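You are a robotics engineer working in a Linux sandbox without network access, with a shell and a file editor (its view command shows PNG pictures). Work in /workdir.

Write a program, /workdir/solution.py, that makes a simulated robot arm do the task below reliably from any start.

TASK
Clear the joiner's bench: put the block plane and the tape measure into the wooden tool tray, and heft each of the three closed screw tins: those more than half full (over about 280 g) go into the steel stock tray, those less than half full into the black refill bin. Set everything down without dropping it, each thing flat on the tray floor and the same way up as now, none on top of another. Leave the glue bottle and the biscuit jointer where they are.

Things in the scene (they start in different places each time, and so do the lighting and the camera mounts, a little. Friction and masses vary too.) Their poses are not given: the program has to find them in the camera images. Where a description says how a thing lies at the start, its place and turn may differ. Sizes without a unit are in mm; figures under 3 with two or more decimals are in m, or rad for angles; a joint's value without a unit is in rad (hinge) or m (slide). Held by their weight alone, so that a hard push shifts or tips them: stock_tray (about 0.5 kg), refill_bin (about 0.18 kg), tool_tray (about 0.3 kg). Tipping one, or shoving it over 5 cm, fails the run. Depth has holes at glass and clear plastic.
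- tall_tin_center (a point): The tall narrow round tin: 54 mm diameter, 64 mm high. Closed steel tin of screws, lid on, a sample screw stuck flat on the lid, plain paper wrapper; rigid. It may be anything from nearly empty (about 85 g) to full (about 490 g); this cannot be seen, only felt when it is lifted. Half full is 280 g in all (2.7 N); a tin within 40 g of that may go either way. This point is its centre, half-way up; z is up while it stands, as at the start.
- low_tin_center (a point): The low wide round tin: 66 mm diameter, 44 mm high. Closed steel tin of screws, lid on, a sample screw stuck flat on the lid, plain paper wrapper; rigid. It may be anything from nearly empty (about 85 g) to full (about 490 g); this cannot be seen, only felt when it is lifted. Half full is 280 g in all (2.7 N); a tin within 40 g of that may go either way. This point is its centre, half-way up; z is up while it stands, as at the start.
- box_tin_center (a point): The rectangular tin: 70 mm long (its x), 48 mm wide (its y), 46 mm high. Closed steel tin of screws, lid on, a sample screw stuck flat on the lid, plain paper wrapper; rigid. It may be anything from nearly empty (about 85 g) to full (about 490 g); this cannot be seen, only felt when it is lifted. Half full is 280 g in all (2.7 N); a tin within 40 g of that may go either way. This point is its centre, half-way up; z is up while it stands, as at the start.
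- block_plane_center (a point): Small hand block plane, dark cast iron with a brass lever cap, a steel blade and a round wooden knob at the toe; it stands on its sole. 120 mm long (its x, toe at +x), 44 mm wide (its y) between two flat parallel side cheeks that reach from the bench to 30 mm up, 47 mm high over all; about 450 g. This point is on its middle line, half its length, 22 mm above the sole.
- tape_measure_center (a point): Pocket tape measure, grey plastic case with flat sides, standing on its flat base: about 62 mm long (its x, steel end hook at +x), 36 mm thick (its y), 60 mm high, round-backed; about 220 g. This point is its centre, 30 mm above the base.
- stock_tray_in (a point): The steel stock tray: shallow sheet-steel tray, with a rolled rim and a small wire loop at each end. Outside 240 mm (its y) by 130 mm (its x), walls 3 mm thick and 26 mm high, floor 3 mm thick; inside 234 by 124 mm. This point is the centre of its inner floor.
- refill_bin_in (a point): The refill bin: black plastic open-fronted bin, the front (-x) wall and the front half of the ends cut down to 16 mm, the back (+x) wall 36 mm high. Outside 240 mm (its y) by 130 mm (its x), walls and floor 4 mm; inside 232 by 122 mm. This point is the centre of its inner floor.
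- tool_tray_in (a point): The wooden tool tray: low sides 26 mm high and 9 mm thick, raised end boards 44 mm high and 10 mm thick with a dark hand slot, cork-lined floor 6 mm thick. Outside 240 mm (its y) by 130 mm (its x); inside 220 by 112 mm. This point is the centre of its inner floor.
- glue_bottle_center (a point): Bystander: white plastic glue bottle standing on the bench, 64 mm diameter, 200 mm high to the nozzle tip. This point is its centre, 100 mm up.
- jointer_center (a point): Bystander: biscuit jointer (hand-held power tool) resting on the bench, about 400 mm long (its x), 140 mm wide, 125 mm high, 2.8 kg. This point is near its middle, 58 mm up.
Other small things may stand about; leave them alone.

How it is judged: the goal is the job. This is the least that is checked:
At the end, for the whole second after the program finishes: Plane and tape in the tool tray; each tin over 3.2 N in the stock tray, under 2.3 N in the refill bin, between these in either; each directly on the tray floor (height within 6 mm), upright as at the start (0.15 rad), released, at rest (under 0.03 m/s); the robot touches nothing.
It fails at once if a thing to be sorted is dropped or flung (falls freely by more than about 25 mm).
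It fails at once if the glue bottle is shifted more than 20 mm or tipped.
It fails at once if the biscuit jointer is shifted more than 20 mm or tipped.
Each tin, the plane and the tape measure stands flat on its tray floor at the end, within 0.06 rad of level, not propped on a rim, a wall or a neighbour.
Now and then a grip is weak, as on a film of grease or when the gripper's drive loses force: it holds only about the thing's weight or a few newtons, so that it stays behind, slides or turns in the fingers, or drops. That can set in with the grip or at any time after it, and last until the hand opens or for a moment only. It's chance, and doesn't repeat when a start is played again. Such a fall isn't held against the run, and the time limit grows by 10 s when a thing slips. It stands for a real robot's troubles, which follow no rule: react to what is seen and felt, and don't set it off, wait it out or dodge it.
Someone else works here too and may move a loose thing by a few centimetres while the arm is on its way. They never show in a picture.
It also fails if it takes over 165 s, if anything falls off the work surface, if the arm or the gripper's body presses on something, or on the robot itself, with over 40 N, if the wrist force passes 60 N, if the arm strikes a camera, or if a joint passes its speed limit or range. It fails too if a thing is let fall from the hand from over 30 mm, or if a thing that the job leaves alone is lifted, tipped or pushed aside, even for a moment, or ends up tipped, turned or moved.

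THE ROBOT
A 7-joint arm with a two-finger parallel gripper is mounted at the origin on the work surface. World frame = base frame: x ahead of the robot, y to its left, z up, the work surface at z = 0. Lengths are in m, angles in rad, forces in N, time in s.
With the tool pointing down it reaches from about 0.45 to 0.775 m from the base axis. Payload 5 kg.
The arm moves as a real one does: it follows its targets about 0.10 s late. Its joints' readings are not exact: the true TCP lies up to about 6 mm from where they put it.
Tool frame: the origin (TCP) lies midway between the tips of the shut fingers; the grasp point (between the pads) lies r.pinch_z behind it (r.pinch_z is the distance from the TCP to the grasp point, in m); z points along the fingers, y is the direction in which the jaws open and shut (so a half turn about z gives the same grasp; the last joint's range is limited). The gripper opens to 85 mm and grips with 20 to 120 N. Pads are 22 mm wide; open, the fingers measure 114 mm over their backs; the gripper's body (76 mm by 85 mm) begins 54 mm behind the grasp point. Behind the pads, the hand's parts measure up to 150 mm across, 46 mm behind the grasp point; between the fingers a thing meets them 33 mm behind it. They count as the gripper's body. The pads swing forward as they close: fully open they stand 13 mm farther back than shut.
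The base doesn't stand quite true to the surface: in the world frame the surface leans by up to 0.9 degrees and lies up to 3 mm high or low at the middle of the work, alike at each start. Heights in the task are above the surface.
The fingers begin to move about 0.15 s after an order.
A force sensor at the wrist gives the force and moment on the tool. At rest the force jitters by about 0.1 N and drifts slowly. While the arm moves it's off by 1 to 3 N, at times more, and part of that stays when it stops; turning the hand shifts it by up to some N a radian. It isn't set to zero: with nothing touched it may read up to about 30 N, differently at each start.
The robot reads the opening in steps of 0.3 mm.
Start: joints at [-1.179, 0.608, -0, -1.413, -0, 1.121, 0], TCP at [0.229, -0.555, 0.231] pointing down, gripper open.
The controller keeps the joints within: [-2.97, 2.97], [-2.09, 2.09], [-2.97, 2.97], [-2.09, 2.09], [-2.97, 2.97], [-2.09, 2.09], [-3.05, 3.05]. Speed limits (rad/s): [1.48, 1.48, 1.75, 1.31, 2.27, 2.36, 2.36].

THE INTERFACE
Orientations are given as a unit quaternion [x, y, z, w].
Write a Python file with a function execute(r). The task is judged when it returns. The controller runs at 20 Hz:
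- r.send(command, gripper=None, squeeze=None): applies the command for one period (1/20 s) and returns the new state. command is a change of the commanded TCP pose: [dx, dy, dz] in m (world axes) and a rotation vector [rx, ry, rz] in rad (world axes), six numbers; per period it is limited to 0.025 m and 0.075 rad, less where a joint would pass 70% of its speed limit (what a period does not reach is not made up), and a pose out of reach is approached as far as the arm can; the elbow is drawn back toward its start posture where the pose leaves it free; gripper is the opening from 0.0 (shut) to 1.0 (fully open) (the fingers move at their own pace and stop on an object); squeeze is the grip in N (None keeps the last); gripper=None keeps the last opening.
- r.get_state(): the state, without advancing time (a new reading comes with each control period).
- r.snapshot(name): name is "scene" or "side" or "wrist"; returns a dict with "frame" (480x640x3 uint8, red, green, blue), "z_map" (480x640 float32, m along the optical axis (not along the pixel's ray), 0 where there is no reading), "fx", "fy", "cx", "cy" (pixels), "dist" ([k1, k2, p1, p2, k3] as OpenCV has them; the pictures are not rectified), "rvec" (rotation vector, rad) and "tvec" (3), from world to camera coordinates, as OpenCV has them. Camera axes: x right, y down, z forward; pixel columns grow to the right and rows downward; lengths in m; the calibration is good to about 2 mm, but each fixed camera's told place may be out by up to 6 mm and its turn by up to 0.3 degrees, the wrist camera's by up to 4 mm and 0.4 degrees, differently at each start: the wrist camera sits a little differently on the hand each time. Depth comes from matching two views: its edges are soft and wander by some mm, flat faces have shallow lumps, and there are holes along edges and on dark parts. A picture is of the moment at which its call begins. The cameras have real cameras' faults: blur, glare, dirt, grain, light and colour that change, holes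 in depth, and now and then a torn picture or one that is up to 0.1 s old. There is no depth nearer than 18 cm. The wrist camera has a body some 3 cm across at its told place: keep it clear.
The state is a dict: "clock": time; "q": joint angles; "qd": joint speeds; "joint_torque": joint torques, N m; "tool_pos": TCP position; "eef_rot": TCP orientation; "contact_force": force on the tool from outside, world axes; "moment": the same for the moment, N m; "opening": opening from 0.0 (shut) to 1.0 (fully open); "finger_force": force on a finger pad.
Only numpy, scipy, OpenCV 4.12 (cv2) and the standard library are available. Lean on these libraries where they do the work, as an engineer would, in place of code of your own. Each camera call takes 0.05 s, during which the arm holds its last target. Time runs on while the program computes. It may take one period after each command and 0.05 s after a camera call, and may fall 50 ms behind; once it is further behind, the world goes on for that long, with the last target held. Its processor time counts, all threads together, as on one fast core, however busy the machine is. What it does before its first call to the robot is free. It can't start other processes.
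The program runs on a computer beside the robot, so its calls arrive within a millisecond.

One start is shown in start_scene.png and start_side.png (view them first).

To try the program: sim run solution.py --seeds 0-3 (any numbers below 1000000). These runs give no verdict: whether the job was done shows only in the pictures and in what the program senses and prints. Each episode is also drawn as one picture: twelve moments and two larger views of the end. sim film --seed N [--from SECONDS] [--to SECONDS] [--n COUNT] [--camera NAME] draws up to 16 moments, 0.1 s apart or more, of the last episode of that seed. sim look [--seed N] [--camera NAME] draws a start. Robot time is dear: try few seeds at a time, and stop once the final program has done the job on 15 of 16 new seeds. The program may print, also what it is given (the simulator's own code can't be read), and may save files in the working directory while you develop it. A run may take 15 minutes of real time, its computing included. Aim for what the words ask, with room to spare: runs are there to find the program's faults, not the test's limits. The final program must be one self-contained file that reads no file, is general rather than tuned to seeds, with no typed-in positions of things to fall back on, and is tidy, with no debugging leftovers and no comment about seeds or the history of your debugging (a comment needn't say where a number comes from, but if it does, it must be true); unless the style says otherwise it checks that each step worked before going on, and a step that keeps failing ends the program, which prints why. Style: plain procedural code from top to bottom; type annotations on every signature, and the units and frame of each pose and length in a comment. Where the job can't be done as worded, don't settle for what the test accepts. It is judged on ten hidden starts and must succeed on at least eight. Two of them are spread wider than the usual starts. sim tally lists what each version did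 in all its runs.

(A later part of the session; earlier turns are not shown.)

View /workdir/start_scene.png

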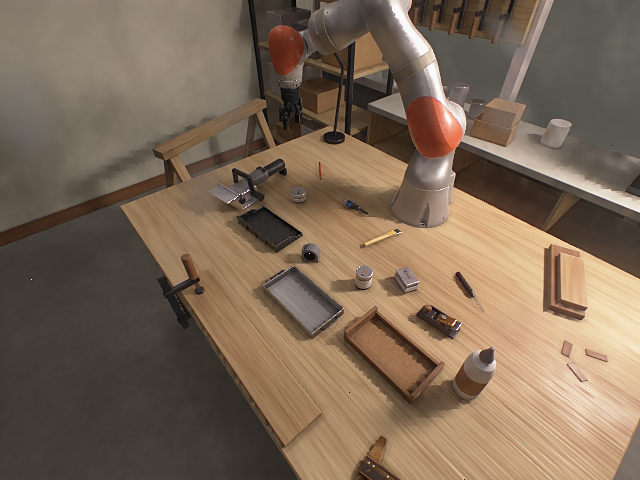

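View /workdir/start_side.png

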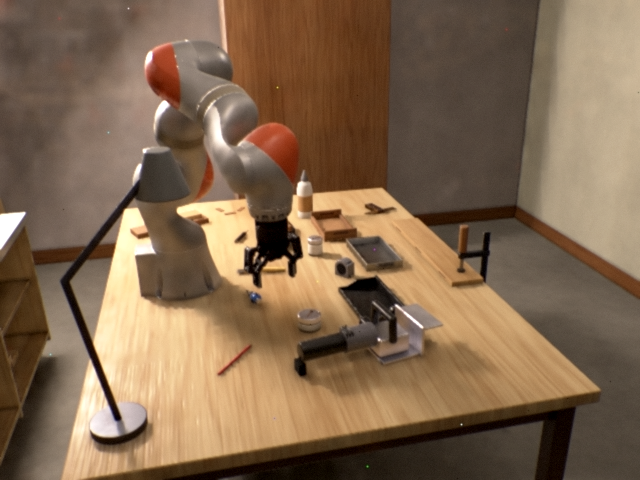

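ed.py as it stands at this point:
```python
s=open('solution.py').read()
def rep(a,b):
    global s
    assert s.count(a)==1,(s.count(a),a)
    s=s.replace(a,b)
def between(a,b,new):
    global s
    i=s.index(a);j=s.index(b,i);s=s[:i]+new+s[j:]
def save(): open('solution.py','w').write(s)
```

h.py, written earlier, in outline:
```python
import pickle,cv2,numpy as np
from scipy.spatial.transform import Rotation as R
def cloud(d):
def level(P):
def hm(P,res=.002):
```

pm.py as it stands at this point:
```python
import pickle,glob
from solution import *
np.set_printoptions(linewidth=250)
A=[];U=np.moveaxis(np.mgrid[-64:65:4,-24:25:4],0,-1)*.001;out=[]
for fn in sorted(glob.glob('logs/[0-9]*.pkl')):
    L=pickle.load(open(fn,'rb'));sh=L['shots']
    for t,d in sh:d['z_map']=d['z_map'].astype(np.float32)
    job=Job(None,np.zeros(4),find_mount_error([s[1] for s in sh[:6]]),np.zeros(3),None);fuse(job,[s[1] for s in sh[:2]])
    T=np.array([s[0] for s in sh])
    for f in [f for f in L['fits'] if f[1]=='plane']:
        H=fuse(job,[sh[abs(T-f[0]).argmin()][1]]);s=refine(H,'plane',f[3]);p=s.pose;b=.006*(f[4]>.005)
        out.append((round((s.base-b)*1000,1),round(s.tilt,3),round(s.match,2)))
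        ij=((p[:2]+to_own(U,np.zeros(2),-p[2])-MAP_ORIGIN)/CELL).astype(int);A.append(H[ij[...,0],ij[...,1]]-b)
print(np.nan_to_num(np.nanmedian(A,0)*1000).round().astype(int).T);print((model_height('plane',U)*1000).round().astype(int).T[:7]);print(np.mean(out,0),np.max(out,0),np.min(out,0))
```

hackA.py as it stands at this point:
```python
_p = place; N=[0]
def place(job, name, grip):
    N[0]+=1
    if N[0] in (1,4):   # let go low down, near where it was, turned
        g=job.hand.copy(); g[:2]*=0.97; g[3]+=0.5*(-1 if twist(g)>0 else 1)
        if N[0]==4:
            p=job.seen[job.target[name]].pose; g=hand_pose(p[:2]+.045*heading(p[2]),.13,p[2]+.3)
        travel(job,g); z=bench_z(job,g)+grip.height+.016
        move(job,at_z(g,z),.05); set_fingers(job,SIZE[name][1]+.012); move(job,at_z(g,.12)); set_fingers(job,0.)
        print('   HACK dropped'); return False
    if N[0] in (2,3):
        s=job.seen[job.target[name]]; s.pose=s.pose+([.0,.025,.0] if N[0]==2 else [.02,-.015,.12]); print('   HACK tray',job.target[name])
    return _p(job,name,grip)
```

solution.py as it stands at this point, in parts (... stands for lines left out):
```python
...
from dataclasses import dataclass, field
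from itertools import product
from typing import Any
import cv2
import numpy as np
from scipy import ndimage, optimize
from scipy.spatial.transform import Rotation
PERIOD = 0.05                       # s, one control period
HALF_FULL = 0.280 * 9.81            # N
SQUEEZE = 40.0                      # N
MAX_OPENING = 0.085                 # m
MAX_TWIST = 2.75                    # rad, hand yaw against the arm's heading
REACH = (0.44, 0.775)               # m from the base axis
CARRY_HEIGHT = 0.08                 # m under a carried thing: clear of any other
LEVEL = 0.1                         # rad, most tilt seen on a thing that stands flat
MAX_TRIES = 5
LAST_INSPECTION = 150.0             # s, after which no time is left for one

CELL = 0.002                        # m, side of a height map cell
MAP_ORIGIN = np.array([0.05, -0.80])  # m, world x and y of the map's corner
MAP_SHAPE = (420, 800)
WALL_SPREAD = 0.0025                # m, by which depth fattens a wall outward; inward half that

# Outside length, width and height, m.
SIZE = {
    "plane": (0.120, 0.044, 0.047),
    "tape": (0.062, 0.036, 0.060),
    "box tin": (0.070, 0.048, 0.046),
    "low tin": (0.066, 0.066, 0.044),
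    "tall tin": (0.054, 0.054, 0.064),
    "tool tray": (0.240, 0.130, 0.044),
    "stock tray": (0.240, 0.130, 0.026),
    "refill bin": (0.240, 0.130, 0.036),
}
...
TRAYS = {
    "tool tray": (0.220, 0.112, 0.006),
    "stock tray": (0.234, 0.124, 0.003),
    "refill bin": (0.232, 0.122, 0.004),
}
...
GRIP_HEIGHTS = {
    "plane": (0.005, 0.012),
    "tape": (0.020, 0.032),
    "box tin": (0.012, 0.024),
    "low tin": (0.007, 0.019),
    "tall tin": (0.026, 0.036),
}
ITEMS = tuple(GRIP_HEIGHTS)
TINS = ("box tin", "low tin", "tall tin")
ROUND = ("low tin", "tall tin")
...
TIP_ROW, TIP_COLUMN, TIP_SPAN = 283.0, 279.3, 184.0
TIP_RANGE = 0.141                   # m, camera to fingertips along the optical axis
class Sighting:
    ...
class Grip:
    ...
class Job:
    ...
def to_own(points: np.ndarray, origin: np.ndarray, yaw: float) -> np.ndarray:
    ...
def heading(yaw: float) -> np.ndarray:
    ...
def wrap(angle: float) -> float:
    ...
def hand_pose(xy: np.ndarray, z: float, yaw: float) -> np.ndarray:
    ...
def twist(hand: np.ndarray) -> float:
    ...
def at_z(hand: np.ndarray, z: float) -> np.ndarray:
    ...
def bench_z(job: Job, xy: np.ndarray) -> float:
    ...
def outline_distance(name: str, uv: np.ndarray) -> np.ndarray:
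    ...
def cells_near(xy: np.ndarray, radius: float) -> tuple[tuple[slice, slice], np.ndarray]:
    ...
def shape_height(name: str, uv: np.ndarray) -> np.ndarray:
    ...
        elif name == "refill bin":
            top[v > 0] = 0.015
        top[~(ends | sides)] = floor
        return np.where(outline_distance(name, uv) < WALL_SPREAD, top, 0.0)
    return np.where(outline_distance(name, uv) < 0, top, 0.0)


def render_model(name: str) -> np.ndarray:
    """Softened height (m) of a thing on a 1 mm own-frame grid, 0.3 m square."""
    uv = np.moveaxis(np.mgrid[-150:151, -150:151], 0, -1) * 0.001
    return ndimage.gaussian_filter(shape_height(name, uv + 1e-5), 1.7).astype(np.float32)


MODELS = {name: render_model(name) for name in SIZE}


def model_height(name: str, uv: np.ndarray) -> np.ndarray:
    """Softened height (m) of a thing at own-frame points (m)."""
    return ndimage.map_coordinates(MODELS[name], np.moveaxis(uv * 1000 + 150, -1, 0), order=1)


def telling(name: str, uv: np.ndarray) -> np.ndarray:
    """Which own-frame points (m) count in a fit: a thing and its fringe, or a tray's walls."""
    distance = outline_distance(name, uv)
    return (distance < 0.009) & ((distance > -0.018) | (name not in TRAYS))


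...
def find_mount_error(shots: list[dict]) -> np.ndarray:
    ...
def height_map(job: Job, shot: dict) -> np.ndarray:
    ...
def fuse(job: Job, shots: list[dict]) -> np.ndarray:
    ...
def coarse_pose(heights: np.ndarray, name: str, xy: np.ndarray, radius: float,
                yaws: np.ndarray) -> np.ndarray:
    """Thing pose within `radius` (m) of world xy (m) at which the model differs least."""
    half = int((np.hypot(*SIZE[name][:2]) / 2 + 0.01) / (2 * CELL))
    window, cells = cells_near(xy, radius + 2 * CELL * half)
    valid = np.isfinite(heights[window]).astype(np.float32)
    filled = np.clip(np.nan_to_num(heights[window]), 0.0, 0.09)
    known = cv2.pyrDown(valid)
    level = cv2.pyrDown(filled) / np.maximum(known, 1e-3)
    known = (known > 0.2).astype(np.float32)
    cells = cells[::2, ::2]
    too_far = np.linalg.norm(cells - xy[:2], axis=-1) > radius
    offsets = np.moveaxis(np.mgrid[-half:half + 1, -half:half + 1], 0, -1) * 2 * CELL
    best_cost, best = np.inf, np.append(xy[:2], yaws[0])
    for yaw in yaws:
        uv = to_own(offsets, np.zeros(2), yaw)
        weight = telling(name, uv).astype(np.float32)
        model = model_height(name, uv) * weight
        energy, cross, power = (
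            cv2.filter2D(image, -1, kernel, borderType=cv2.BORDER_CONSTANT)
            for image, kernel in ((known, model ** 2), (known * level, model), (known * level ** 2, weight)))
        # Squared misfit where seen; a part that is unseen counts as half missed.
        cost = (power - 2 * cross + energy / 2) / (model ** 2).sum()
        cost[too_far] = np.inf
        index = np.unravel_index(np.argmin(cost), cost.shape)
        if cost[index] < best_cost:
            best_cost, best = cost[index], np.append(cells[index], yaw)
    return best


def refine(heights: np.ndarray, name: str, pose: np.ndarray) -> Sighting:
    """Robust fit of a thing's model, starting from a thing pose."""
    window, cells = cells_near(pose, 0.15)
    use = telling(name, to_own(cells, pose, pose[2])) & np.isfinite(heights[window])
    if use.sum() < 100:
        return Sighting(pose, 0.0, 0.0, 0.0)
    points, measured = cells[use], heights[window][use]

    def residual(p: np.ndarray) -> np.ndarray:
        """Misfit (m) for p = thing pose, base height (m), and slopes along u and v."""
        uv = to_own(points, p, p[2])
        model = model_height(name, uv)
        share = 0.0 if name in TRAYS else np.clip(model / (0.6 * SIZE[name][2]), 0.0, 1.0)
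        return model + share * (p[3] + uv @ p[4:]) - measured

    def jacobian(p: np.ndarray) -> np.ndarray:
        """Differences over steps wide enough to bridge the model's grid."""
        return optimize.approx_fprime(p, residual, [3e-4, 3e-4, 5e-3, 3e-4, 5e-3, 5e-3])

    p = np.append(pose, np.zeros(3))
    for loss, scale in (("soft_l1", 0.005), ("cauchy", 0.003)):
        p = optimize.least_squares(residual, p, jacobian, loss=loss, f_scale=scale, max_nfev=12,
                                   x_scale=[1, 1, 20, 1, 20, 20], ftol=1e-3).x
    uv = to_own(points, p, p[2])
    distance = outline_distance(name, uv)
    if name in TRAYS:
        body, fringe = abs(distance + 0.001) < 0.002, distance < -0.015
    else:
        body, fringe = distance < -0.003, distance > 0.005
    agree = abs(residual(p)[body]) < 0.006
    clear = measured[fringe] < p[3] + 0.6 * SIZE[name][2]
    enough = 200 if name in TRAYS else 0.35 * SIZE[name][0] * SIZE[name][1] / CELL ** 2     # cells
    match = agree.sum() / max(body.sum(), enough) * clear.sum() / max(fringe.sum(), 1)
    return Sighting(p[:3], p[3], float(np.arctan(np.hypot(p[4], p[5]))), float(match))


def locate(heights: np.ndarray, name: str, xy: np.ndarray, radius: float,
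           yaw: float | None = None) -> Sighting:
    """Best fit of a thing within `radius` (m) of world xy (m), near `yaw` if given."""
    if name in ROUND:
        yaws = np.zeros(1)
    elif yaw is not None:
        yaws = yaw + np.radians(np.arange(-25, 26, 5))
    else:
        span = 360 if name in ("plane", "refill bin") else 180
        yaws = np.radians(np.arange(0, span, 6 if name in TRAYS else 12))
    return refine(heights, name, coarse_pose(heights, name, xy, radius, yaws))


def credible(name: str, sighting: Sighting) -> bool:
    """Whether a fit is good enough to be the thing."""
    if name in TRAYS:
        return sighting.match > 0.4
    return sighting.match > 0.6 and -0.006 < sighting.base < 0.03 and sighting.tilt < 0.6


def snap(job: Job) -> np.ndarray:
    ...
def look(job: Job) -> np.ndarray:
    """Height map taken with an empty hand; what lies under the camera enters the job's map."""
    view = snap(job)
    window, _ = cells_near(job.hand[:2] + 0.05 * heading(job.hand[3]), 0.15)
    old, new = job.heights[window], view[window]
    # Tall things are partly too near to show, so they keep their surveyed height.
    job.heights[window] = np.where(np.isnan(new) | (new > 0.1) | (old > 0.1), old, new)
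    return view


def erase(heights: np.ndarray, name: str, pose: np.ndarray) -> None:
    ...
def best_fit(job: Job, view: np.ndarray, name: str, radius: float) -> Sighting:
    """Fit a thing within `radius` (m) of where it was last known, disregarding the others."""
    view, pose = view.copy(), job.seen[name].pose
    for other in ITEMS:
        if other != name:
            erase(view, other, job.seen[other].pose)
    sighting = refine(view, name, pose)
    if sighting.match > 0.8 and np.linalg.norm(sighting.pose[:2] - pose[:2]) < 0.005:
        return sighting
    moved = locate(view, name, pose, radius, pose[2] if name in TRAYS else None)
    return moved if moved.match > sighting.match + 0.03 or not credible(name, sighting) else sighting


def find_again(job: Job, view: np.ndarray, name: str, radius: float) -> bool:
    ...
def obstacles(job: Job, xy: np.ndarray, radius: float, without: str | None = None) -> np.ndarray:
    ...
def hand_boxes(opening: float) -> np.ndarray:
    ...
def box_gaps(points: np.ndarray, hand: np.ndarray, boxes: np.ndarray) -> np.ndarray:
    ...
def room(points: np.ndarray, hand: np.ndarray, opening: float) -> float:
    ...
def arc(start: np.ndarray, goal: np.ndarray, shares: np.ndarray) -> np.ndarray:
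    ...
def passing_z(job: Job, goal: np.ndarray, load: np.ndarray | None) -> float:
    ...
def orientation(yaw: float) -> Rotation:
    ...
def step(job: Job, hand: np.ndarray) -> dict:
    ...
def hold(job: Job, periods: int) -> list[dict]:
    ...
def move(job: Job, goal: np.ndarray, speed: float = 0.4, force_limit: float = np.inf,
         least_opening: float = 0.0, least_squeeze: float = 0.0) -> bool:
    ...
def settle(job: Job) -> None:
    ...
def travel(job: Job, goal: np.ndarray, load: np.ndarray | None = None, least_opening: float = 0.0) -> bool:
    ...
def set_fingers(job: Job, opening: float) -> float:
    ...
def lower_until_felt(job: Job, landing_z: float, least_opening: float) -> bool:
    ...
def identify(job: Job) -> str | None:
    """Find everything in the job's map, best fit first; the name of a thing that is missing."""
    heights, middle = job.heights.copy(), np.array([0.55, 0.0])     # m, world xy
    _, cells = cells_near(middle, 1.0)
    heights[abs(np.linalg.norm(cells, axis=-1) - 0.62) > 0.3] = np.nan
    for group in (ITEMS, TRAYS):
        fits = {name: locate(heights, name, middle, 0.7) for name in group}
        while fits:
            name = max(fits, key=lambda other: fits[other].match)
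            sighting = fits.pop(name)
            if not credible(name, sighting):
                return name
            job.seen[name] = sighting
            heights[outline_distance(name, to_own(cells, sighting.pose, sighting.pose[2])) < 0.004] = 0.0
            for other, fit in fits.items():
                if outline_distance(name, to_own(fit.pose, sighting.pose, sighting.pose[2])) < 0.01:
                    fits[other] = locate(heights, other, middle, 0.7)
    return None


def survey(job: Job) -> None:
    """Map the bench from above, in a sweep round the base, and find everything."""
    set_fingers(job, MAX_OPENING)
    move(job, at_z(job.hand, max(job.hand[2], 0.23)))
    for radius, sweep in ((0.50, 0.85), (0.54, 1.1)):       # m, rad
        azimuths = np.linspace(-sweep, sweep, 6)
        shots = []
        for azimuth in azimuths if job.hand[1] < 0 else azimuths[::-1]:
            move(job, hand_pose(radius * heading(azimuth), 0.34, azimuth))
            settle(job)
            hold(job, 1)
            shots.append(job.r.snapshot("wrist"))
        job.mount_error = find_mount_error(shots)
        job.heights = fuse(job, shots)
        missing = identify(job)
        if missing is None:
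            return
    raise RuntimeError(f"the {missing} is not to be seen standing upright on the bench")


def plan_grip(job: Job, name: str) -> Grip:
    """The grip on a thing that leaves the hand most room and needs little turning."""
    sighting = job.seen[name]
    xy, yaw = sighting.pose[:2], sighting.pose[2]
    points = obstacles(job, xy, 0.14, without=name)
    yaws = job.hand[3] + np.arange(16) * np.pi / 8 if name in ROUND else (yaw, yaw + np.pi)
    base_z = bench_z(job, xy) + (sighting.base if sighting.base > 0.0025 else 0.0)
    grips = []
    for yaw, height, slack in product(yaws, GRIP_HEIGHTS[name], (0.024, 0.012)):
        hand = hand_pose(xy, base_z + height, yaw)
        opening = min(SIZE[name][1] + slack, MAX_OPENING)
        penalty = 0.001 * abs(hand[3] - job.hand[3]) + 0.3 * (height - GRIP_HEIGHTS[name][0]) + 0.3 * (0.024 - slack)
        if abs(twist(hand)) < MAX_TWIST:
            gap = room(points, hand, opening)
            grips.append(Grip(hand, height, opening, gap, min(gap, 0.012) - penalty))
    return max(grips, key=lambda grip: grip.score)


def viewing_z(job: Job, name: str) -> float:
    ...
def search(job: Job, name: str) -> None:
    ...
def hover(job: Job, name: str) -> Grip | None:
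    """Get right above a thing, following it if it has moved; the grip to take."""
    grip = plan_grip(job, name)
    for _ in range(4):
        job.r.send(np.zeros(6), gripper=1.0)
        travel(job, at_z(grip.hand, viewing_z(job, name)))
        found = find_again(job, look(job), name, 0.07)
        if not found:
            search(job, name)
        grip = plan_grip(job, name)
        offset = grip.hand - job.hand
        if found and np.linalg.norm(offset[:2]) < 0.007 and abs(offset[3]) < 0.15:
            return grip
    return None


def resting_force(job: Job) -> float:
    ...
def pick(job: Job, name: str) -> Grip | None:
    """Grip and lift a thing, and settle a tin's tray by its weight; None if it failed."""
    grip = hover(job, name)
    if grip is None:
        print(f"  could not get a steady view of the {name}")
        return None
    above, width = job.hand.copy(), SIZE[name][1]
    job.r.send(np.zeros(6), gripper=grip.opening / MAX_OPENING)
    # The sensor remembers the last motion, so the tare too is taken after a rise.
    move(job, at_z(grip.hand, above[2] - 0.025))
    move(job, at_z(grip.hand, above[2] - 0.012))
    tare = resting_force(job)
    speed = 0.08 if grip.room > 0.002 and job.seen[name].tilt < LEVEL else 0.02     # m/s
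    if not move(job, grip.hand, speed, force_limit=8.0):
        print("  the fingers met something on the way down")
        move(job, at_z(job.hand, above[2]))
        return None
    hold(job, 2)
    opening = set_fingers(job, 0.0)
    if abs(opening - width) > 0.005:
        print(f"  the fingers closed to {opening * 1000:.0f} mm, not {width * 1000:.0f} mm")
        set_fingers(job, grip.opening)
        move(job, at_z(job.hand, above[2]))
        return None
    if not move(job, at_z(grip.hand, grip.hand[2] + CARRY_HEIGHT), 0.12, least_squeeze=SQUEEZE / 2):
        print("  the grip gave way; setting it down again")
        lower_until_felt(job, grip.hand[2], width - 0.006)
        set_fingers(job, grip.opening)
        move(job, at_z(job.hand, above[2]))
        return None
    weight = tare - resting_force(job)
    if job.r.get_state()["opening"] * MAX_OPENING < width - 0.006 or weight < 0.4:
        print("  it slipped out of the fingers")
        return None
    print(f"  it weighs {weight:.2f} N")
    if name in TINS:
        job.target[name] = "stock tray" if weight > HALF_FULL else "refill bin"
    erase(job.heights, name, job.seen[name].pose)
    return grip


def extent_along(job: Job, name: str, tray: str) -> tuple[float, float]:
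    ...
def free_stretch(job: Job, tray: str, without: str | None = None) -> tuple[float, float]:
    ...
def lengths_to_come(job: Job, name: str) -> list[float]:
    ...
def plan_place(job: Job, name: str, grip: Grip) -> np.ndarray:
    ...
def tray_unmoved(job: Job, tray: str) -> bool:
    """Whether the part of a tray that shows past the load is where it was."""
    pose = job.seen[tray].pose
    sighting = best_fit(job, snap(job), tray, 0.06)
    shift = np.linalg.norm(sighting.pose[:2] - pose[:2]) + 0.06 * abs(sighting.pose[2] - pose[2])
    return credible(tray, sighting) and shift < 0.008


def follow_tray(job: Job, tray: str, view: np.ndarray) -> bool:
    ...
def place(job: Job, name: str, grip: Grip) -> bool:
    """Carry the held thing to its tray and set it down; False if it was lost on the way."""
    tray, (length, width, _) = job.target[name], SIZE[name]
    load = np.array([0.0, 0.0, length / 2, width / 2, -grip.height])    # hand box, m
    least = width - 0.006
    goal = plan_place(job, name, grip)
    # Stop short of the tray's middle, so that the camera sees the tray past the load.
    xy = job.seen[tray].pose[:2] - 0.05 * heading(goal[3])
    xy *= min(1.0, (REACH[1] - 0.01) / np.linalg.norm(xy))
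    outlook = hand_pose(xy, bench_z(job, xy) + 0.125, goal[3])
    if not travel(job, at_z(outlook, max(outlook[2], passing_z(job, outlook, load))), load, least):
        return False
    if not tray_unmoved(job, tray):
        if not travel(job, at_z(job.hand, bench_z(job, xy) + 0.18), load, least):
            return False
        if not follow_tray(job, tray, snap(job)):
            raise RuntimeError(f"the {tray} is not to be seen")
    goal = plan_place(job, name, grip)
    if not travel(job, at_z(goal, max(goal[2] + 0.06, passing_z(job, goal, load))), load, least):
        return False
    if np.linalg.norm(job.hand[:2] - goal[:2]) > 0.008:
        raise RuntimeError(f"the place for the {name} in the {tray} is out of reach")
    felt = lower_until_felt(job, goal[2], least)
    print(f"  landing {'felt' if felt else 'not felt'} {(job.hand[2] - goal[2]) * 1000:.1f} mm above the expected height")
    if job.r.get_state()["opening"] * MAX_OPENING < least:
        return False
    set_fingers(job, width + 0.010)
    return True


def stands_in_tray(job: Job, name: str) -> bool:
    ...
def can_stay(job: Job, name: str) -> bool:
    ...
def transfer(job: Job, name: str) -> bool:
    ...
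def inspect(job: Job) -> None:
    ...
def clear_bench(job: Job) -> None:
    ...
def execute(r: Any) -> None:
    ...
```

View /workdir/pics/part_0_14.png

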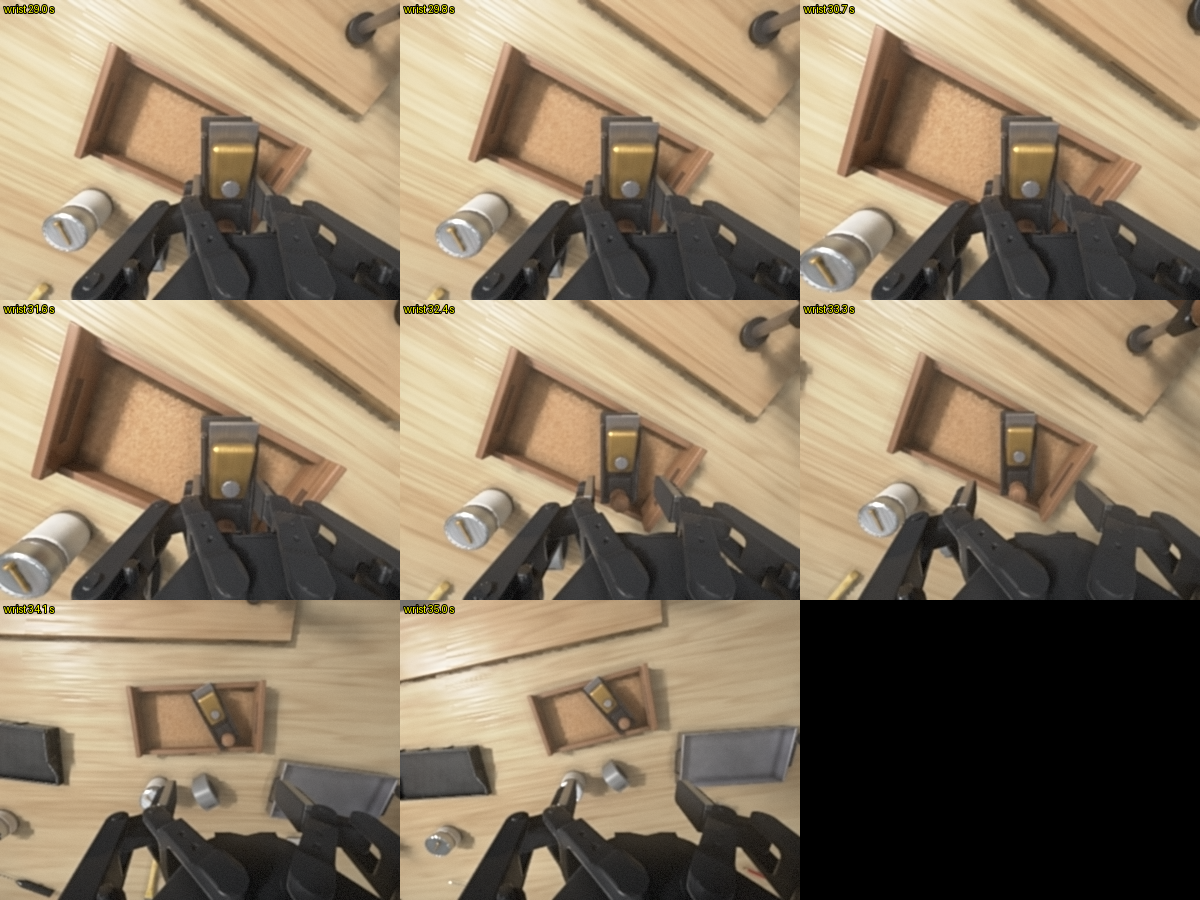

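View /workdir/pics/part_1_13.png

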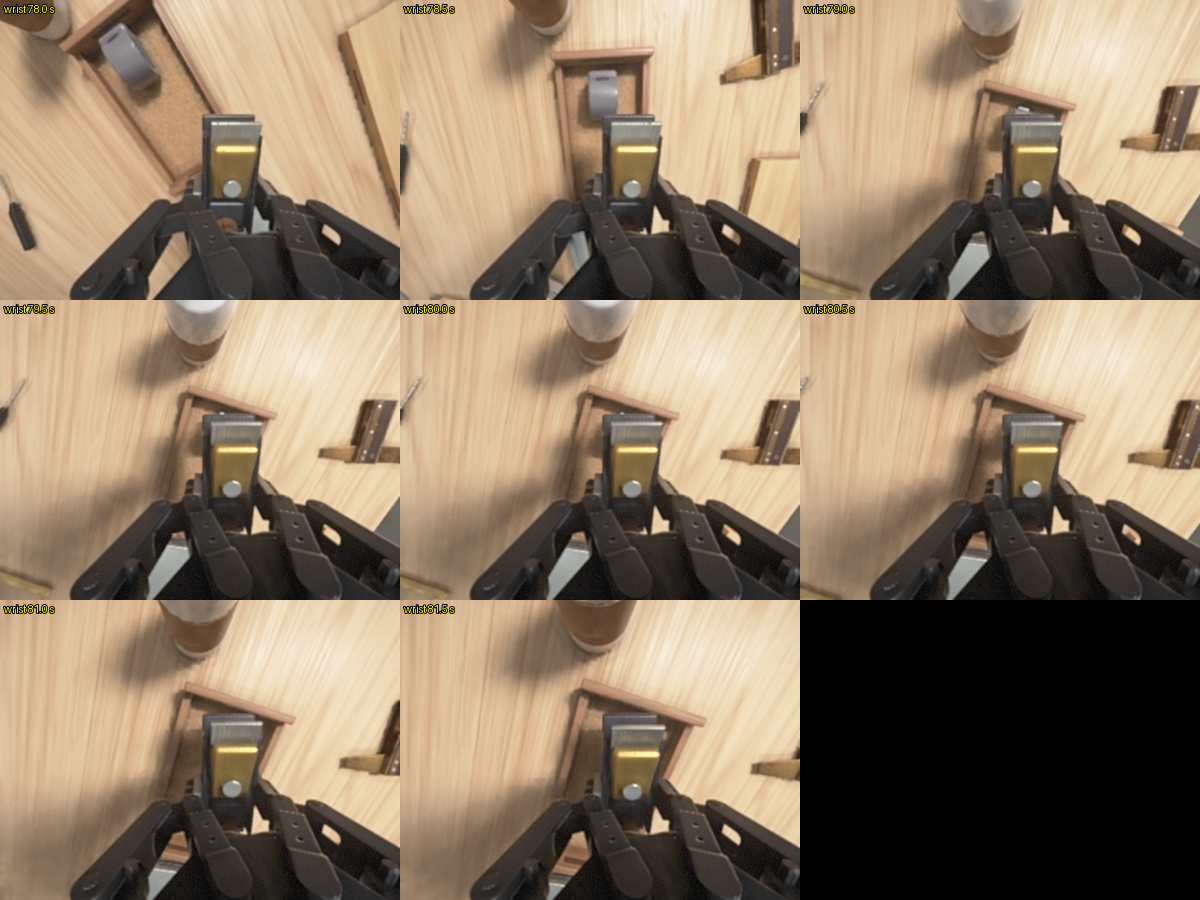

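```bash
cd /workdir; python3 - <<'E'
from ed import *
rep('''                yaws: np.ndarray) -> np.ndarray:
    """Thing pose within `radius` (m) of world xy (m) at which the model differs least."""''','''                yaws: np.ndarray, base: float) -> np.ndarray:
    """Thing pose within `radius` (m) of world xy (m) where the model, raised by `base` (m), fits best."""''')
rep("        model = model_height(name, uv) * weight\n","        model = model_height(name, uv, base) * weight\n")
between("def model_height(","def telling(",'''def model_height(name: str, uv: np.ndarray, base: float | np.ndarray) -> np.ndarray:
    """Softened height (m) at own-frame points (m) of a thing whose underside is `base` (m) up."""
    top, cover = (ndimage.map_coordinates(grid, np.moveaxis(uv * 1000 + 150, -1, 0), order=1)
                  for grid in MODELS[name])
    return top if name in TRAYS else top + cover * base


''')
between("def render_model(","MODELS = ",'''def render_model(name: str) -> np.ndarray:
    """A thing's height (m) and footprint, softened, on a 1 mm own-frame grid 0.3 m square."""
    height = shape_height(name, np.moveaxis(np.mgrid[-150:151, -150:151], 0, -1) * 0.001 + 1e-5)
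    return ndimage.gaussian_filter(np.array([height, height > 0], np.float32), (0, 1.7, 1.7))


''')
rep('''        model = model_height(name, uv)
        share = 0.0 if name in TRAYS else np.clip(model / (0.6 * SIZE[name][2]), 0.0, 1.0)
        return model + share * (p[3] + uv @ p[4:]) - measured
''','''        return model_height(name, uv, p[3] + uv @ p[4:]) - measured
''')
rep('''def refine(heights: np.ndarray, name: str, pose: np.ndarray) -> Sighting:
    """Robust fit of a thing's model, starting from a thing pose."""''','''def refine(heights: np.ndarray, name: str, pose: np.ndarray, base: float) -> Sighting:
    """Robust fit of a thing's model, starting from a thing pose and a base height (m)."""''')
rep("np.append(pose, np.zeros(3))","np.append(pose, [base, 0.0, 0.0])")
rep('''    return refine(heights, name, coarse_pose(heights, name, xy, radius, yaws))
''','''    fits = []
    for base in (0.0,) if name in TRAYS else (0.0, 0.013, 0.026):    # m: flat, or fallen onto a rim
        fits.append(refine(heights, name, coarse_pose(heights, name, xy, radius, yaws, base), base))
        if credible(name, fits[-1]) and fits[-1].match > GOOD_MATCH:
            break
    return max(fits, key=lambda fit: (credible(name, fit), fit.match))
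''')
rep("    sighting = refine(view, name, pose)\n    if sighting.match > 0.8 and","    sighting = refine(view, name, pose, job.seen[name].base)\n    if sighting.match > GOOD_MATCH and")
rep("sighting.base < 0.03 ","sighting.base < 0.04 ")
rep("MAP_SHAPE = (420, 800)\n","MAP_SHAPE = (420, 800)\nGOOD_MATCH = 0.8                    # a fit this good needs no second opinion\n")
rep("max(fits, key=lambda other: fits[other].match)","max(fits, key=lambda other: (credible(other, fits[other]), fits[other].match))")
rep('''def plan_grip(job: Job, name: str) -> Grip:
    """The grip on a thing that leaves the hand most room and needs little turning."""''','''def plan_grip(job: Job, name: str, reluctance: float = 0.0) -> Grip:
    """The grip on a thing with most room for the hand; any turning costs `reluctance` (m) of it."""''')
rep('''        penalty = 0.001 * abs(hand[3] - job.hand[3]) + 0.3 * (height - GRIP_HEIGHTS[name][0]) + 0.3 * (0.024 - slack)
''','''        turn = abs(hand[3] - job.hand[3])
        penalty = (0.001 * turn + reluctance * (turn > 0.3)
                   + 0.3 * (height - GRIP_HEIGHTS[name][0]) + 0.3 * (0.024 - slack))
''')
rep('''    for _ in range(4):
        job.r.send(np.zeros(6), gripper=1.0)''','''    for looks in range(1, 5):
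        job.r.send(np.zeros(6), gripper=1.0)''')
rep('''        grip = plan_grip(job, name)
        offset''','''        grip = plan_grip(job, name, reluctance=0.003 * looks)
        offset''')
save()
E
sed -i "s/refine(H,'plane',f\[3\])/refine(H,'plane',f[3],0.)/; s/model_height('plane',U)/model_height('plane',U,0.)/" pm.py
cat > q3.py <<'E'
import pickle,time
from solution import *
from h import col
L=pickle.load(open('logs/433_369.pkl','rb'));sh=L['shots']
for t,d in sh:d['z_map']=d['z_map'].astype(np.float32)
job=Job(None,np.zeros(4),find_mount_error([s[1] for s in sh[:6]]),np.zeros(3),None)
job.heights=fuse(job,[s[1] for s in sh[:6]]);identify(job)
T=np.array([s[0] for s in sh]);print(T.round(1))
job.hand=np.array([.432,.376,.09,.76]);H0=job.heights
for yaw in np.arange(8)*np.pi/8:
    p=job.seen['low tin'].pose;print(round(yaw,2),round(room(obstacles(job,p,.14,'low tin'),hand_pose(p,bench_z(job,p)+.007,yaw),.085),4),end='; ')
for t,r in((33.1,.04),(34.6,.15)):
    H=fuse(job,[sh[abs(T-t).argmin()][1]]);t0=time.time();print(locate(H,'plane',np.array([.69,-.13]),r),time.time()-t0)
i=np.flatnonzero(T>35)[:6];job.heights=fuse(job,[sh[k][1] for k in i]);t0=time.time();print(identify(job),job.seen['plane'],time.time()-t0)
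cv2.imwrite('m.png',cv2.resize(col(np.nan_to_num(H0,nan=-1)),None,fx=2,fy=2))
E
python3 q3.py; python3 pm.py 2>/dev/null | tail -1
```

View /workdir/m.png

```text
[ 1.9  3.2  4.6  6.   7.3  8.6 13.7 15.6 16.6 17.6 20.  28.2 33.1 34.7
 37.4 38.6 40.  41.3 42.7 44.  46.2 47.7 49.2 50.7 52.2 53.7]
0.0 0.0713; 0.39 0.055; 0.79 0.046; 1.18 0.0453; 1.57 0.0528; 1.96 0.0425; 2.36 0.0484; 2.75 0.0661; Sighting(pose=array([ 0.69455748, -0.13125296,  3.67029197]), base=np.float64(0.02631654959651115), tilt=0.02762683386589308, match=0.9519450800915331) 0.13928914070129395
Sighting(pose=array([ 0.69430003, -0.1308111 ,  3.66338168]), base=np.float64(0.025917889634830243), tilt=0.01614737803226758, match=0.9348931841302137) 0.22473430633544922
None Sighting(pose=array([ 0.69576457, -0.12856684,  3.67183946]), base=np.float64(0.025740232571586603), tilt=0.0036746552641674793, match=0.9029574861367837) 3.001756429672241
[-0.13243243  0.03654054  0.90675676] [0.6   0.628 0.96 ] [-1.11e+01  4.00e-03  4.00e-01]
```

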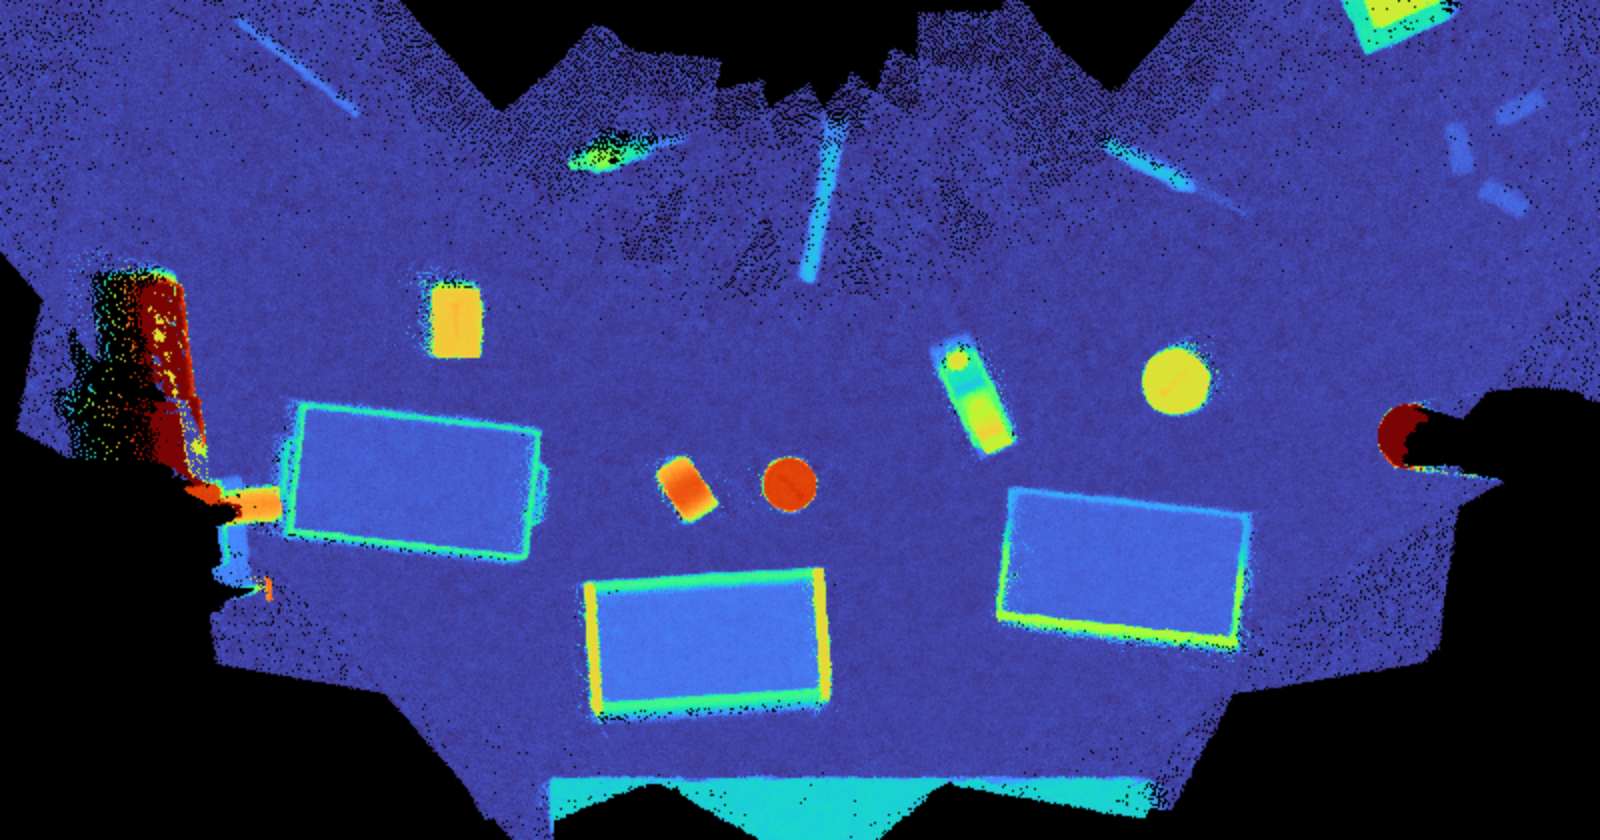

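```bash
cd /workdir; python3 - <<'E'
from ed import *
between("def snap(","    window, _ = cells_near(job.hand",'''def snap(job: Job) -> dict:
    """Wrist picture whose depth is the median of three, which outvotes a torn or stale one."""
    shots = [job.r.snapshot("wrist") for _ in range(3)]
    return {**shots[-1], "z_map": np.sort([shot["z_map"] for shot in shots], axis=0)[1]}


def without_smear(shot: dict) -> dict:
    """A picture without the false depths that trail from an edge to what lies behind it."""
    depth, block = shot["z_map"], np.ones((3, 3), np.uint8)
    spread = cv2.dilate(depth, block) - cv2.erode(np.where(depth > 0, depth, np.inf), block)
    return {**shot, "z_map": np.where(spread < 0.007, depth, 0.0)}


def look(job: Job) -> np.ndarray:
    """Height map taken with an empty hand; what lies under the camera enters the job's map."""
    shot = snap(job)
''')
rep("job.heights[window], view[window]","job.heights[window], height_map(job, without_smear(shot))[window]")
rep("(old > 0.1), old, new)\n    return view","(old > TALL), old, new)\n    return height_map(job, shot)")
rep("(new > 0.1)","(new > TALL)")
rep("best_fit(job, snap(job), tray","best_fit(job, height_map(job, snap(job)), tray")
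rep("follow_tray(job, tray, snap(job))","follow_tray(job, tray, height_map(job, snap(job)))")
rep("MAP_SHAPE = (420, 800)\n","MAP_SHAPE = (420, 800)\nTALL = 0.1                          # m; only bystanders reach above this\nBOTTLE_HEIGHT = 0.2                 # m\n")
rep('''def survey(''','''def complete_bottle(heights: np.ndarray) -> None:
    """Give tall, slim things in a height map the glue bottle's height: its tip may be out of view."""
    high = cv2.medianBlur((heights > 0.08).astype(np.uint8), 3) > 0
    labels, _ = ndimage.label(ndimage.maximum_filter(high, 15))
    for label, window in enumerate(ndimage.find_objects(labels), 1):
        part = (labels[window] == label) & high[window]
        if max(part.shape) * CELL < 0.13 and part.sum() > 30:
            heights[window][part] = BOTTLE_HEIGHT


def survey(''')
rep('''        if missing is None:
            return
''','''        if missing is None:
            complete_bottle(job.heights)
            return
''')
save()
E
cat > q4.py <<'E'
import pickle,glob
from solution import *
from h import col
I=[];J=[]
for fn in sorted(glob.glob('logs/[0-9]*.pkl')):
    L=pickle.load(open(fn,'rb'));sh=L['shots']
    for t,d in sh:d['z_map']=d['z_map'].astype(np.float32)
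    job=Job(None,np.zeros(4),find_mount_error([s[1] for s in sh[:6]]),np.zeros(3),None)
    H=fuse(job,[s[1] for s in sh[:6]]);m=np.nanmax(cv2.medianBlur(np.nan_to_num(H[150:,600:]),3));complete_bottle(H);print(fn,m.round(3),(H[:,400:]==np.float32(.2)).sum(),(H[:,:400]==np.float32(.2)).sum())
    im=col(np.nan_to_num(H,nan=-1));im[H==np.float32(.2)]=255;I.append(cv2.resize(im,(480,252)))
    if len(J)<8:
        for d in(sh[6][1],without_smear(sh[6][1])):
            w,_=cells_near(L['fits'][0][3],.12);J.append(cv2.resize(col(np.nan_to_num(height_map(job,d)[w],nan=-1)),(240,240),interpolation=0))
cv2.imwrite('m.png',np.vstack([np.hstack(I[i:i+4]) for i in(0,4,8)]+[np.hstack(J)]))
E
python3 q4.py
```

View /workdir/m.png

```text
logs/313_379.pkl 0.166 235 75
logs/328_340.pkl 0.201 711 0
logs/335_389.pkl 0.183 417 231
logs/338_349.pkl 0.2 557 50
logs/379_409.pkl 0.2 561 0
logs/395_403.pkl 0.201 596 0
logs/406_338.pkl 0.202 721 53
logs/410_151.pkl 0.201 598 264
logs/433_369.pkl 0.185 407 0
logs/462_240.pkl 0.149 206 0
logs/479_345.pkl 0.2 668 62
logs/484_319.pkl 0.199 547 231
```

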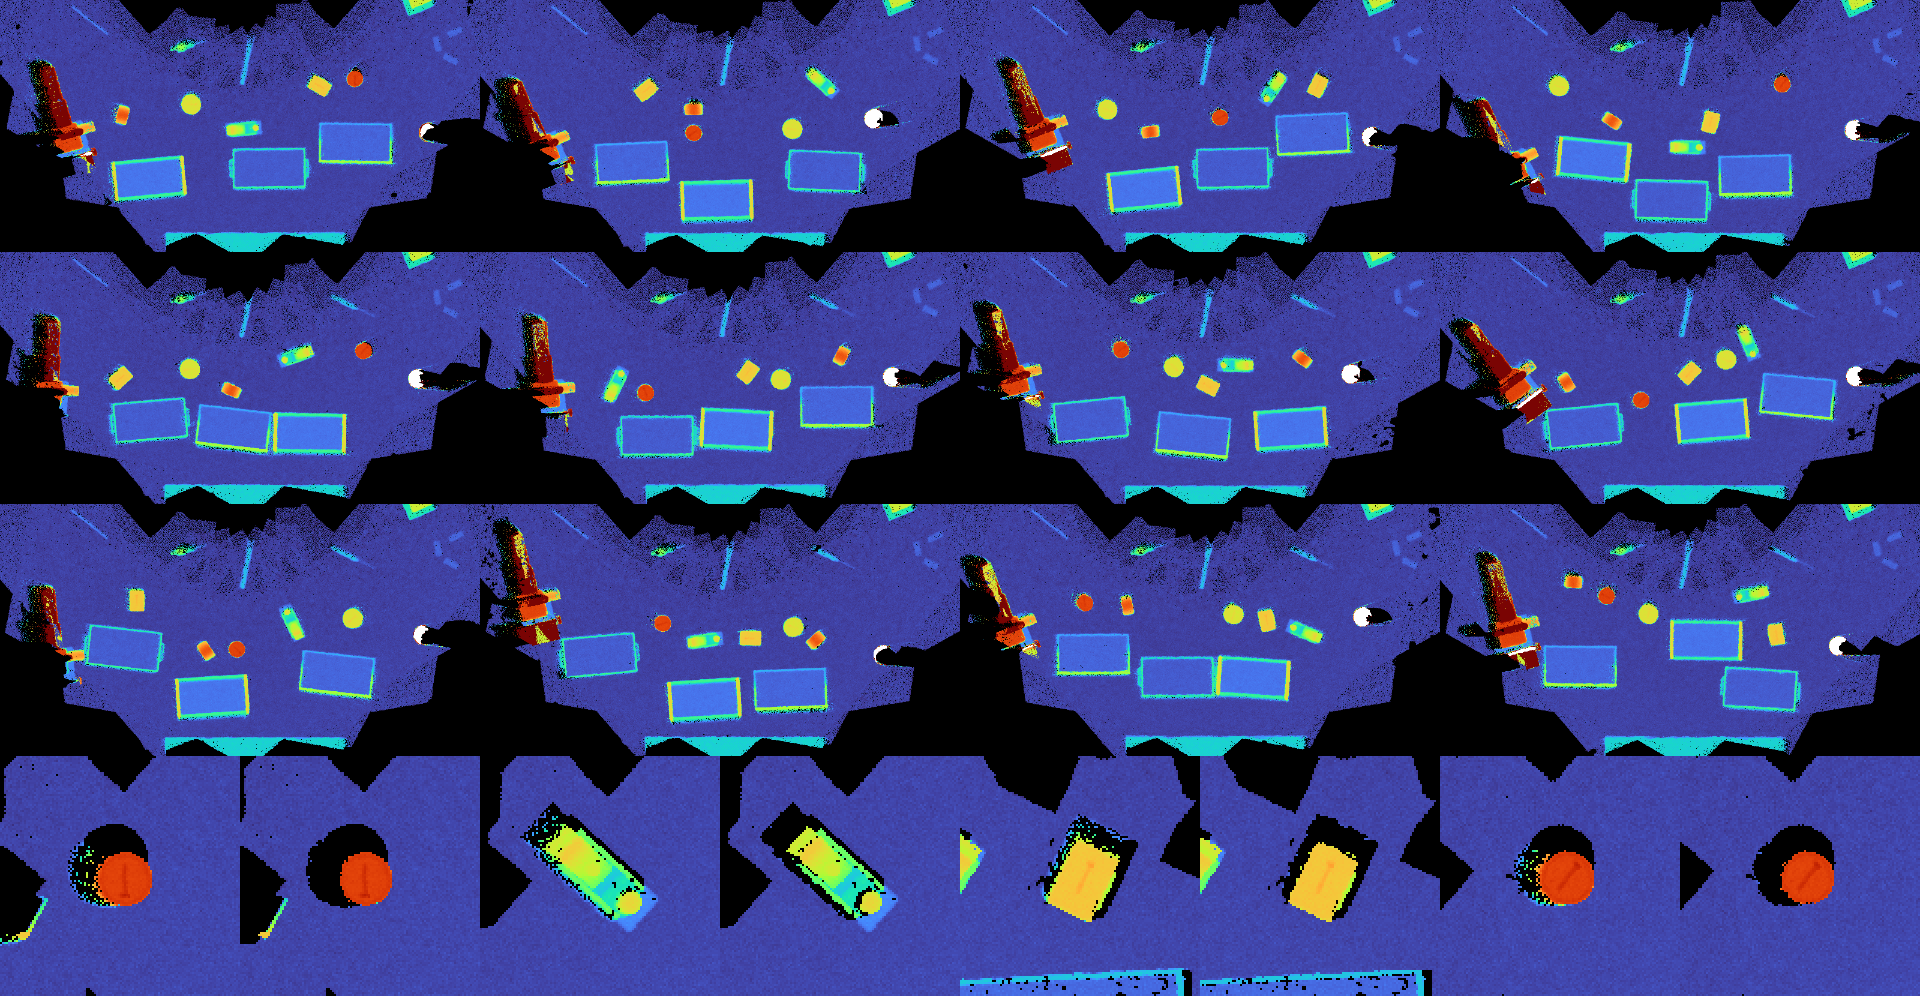

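```bash
cd /workdir; python3 - <<'E'
from ed import *
between("def complete_bottle(","def survey(","")
rep("            complete_bottle(job.heights)\n","            # Only the glue bottle overtops the jointer, and its tip may be out of view.\n            job.heights[job.heights > JOINTER_HEIGHT + 0.01] = BOTTLE_HEIGHT\n")
rep("BOTTLE_HEIGHT = 0.2                 # m\n","JOINTER_HEIGHT = 0.125              # m\nBOTTLE_HEIGHT = 0.2                 # m\n")
rep('''        found = find_again(job, look(job), name, 0.07)''','''        erase(job.heights, name, job.seen[name].pose)
        found = find_again(job, look(job), name, 0.07)''')
save()
E
cat > hackA.py <<'E'
_p = place; N=[0]
def place(job, name, grip):
    N[0]+=1
    if N[0] in (1,):   # let go low down in its tray, turned
        p=job.seen[job.target[name]].pose; g=hand_pose(p[:2]+.01*heading(p[2]),.13,p[2]+.25)
        travel(job,g); z=bench_z(job,g)+grip.height+.016
        move(job,at_z(g,z),.03,force_limit=6); set_fingers(job,SIZE[name][1]+.008); move(job,at_z(g,.12)); set_fingers(job,0.)
        print('   HACK dropped'); return False
    return _p(job,name,grip)
E
cat solution.py tail.py hackA.py > dev2.py; sim run dev2.py --seeds 13;cat solution.py tail.py hackB.py > dev2.py; sim run dev2.py --seeds 14
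```

```text
seed 13: ran (134.82 s, 5.27 s of it while the program computed)
  peaks (forces smoothed over 0.04 s; joint_speed as a share of its limit): {'wrist_N': 22.32, 'joint_speed': 0.56}; upsets: ['tall_tin was moved 32 mm at 12.9 s']
  printed:
    12.1 s: tall tin
          [13.7] tall tin shift [-18.1 -25.6] base -1.0 tilt 0.04 match 0.98
      it weighs 1.35 N
       HACK dropped
      it fell out of the fingers
      tall tin in the refill bin at 7, -1 mm, -1.1 mm off the floor, tilt 0.002 rad
    32.2 s: tall tin
      the grip gave way; setting it down again
    39.1 s: tall tin
      it weighs 1.26 N
          [46.6] refill bin shift [-4.  -0.5] base 0.0 tilt 0.00 match 0.92
      landing felt 0.1 mm above the expected height
      tall tin in the refill bin at 80, 1 mm, -0.9 mm off the floor, tilt 0.009 rad
    53.2 s: plane
      the grip gave way; setting it down again
    61.0 s: plane
      it weighs 5.04 N
      landing felt 0.7 mm above the expected height
      plane in the tool tray at 36, 1 mm, 0.2 mm off the floor, tilt 0.012 rad
    76.6 s: box tin
      it weighs 3.78 N
      landing felt 0.9 mm above the expected height
      box tin in the stock tray at 48, 1 mm, 1.0 mm off the floor, tilt 0.009 rad
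    92.4 s: low tin
      it weighs 3.06 N
      landing felt 0.3 mm above the expected height
      low tin in the stock tray at -53, 2 mm, -1.0 mm off the floor, tilt 0.010 rad
    109.2 s: tape
      it weighs 2.27 N
      landing felt 0.2 mm above the expected height
      tape in the tool tray at -68, 0 mm, 0.2 mm off the floor, tilt 0.036 rad
      plane in the tool tray at 37, -2 mm, -0.0 mm off the floor, tilt 0.017 rad
          [129.6] tape shift [4.6 0.4] base 5.9 tilt 0.07 match 1.00
      tape in the tool tray at -68, -4 mm, -0.1 mm off the floor, tilt 0.074 rad
      box tin in the stock tray at 47, -3 mm, 0.9 mm off the floor, tilt 0.004 rad
          [131.3] low tin shift [4.5 0.1] base 1.9 tilt 0.00 match 0.99
      low tin in the stock tray at -53, -3 mm, -1.1 mm off the floor, tilt 0.005 rad
          [133.2] tall tin shift [ 4.3 -1. ] base 3.2 tilt 0.01 match 1.00
      tall tin in the refill bin at 79, -3 mm, -0.8 mm off the floor, tilt 0.011 rad
    the bench is clear
    end 133.3917 logs/381_152.pkl
seed 13 drawn, picture: /workdir/pics/film_21_13.png
1 run
seed 14: ran (137.42 s, 5.62 s of it while the program computed)
  peaks (forces smoothed over 0.04 s; joint_speed as a share of its limit): {'wrist_N': 15.29, 'joint_speed': 0.59}
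  printed:
    12.3 s: low tin
          [13.9] low tin shift [ 1.2 -4.3] base -0.8 tilt 0.01 match 0.99
      it weighs 3.56 N
       HACK rim
       HACK rim
      landing felt 24.0 mm above the expected height
          [29.8] low tin shift [ 3.3 15.1] base 13.3 tilt 0.42 match 0.94
      low tin in the stock tray at -81, -2 mm, 10.3 mm off the floor, tilt 0.424 rad
    30.0 s: box tin
      it weighs 1.76 N
      landing felt 1.2 mm above the expected height
      box tin in the refill bin at -45, 0 mm, 1.1 mm off the floor, tilt 0.004 rad
    48.5 s: plane
      it weighs 4.73 N
       HACK rim
       HACK rim
      landing felt 20.1 mm above the expected height
      plane in the tool tray at -39, 0 mm, 20.2 mm off the floor, tilt 0.028 rad
    63.9 s: plane
      it weighs 4.59 N
      landing felt 1.3 mm above the expected height
      plane in the tool tray at -38, -2 mm, 0.4 mm off the floor, tilt 0.019 rad
    78.3 s: tall tin
      it weighs 3.95 N
      landing felt 0.5 mm above the expected height
      tall tin in the stock tray at -6, -1 mm, -0.6 mm off the floor, tilt 0.013 rad
    95.5 s: tape
      it weighs 2.47 N
      landing felt 0.9 mm above the expected height
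      tape in the tool tray at 67, -0 mm, 0.5 mm off the floor, tilt 0.025 rad
    111.1 s: low tin
      it weighs 3.29 N
      landing felt 10.7 mm above the expected height
          [129.2] low tin shift [ -0.2 -12.9] base 2.1 tilt 0.01 match 1.00
      low tin in the stock tray at 56, -1 mm, -0.9 mm off the floor, tilt 0.010 rad
      low tin in the stock tray at 55, -1 mm, -1.0 mm off the floor, tilt 0.002 rad
      tall tin in the stock tray at -7, -2 mm, -0.8 mm off the floor, tilt 0.008 rad
      plane in the tool tray at -37, -3 mm, -0.0 mm off the floor, tilt 0.018 rad
      tape in the tool tray at 68, -2 mm, 0.3 mm off the floor, tilt 0.009 rad
      box tin in the refill bin at -42, -0 mm, 1.0 mm off the floor, tilt 0.003 rad
    the bench is clear
    end 135.9917 logs/432_371.pkl
seed 14 drawn, picture: /workdir/pics/film_22_14.png
1 run
```

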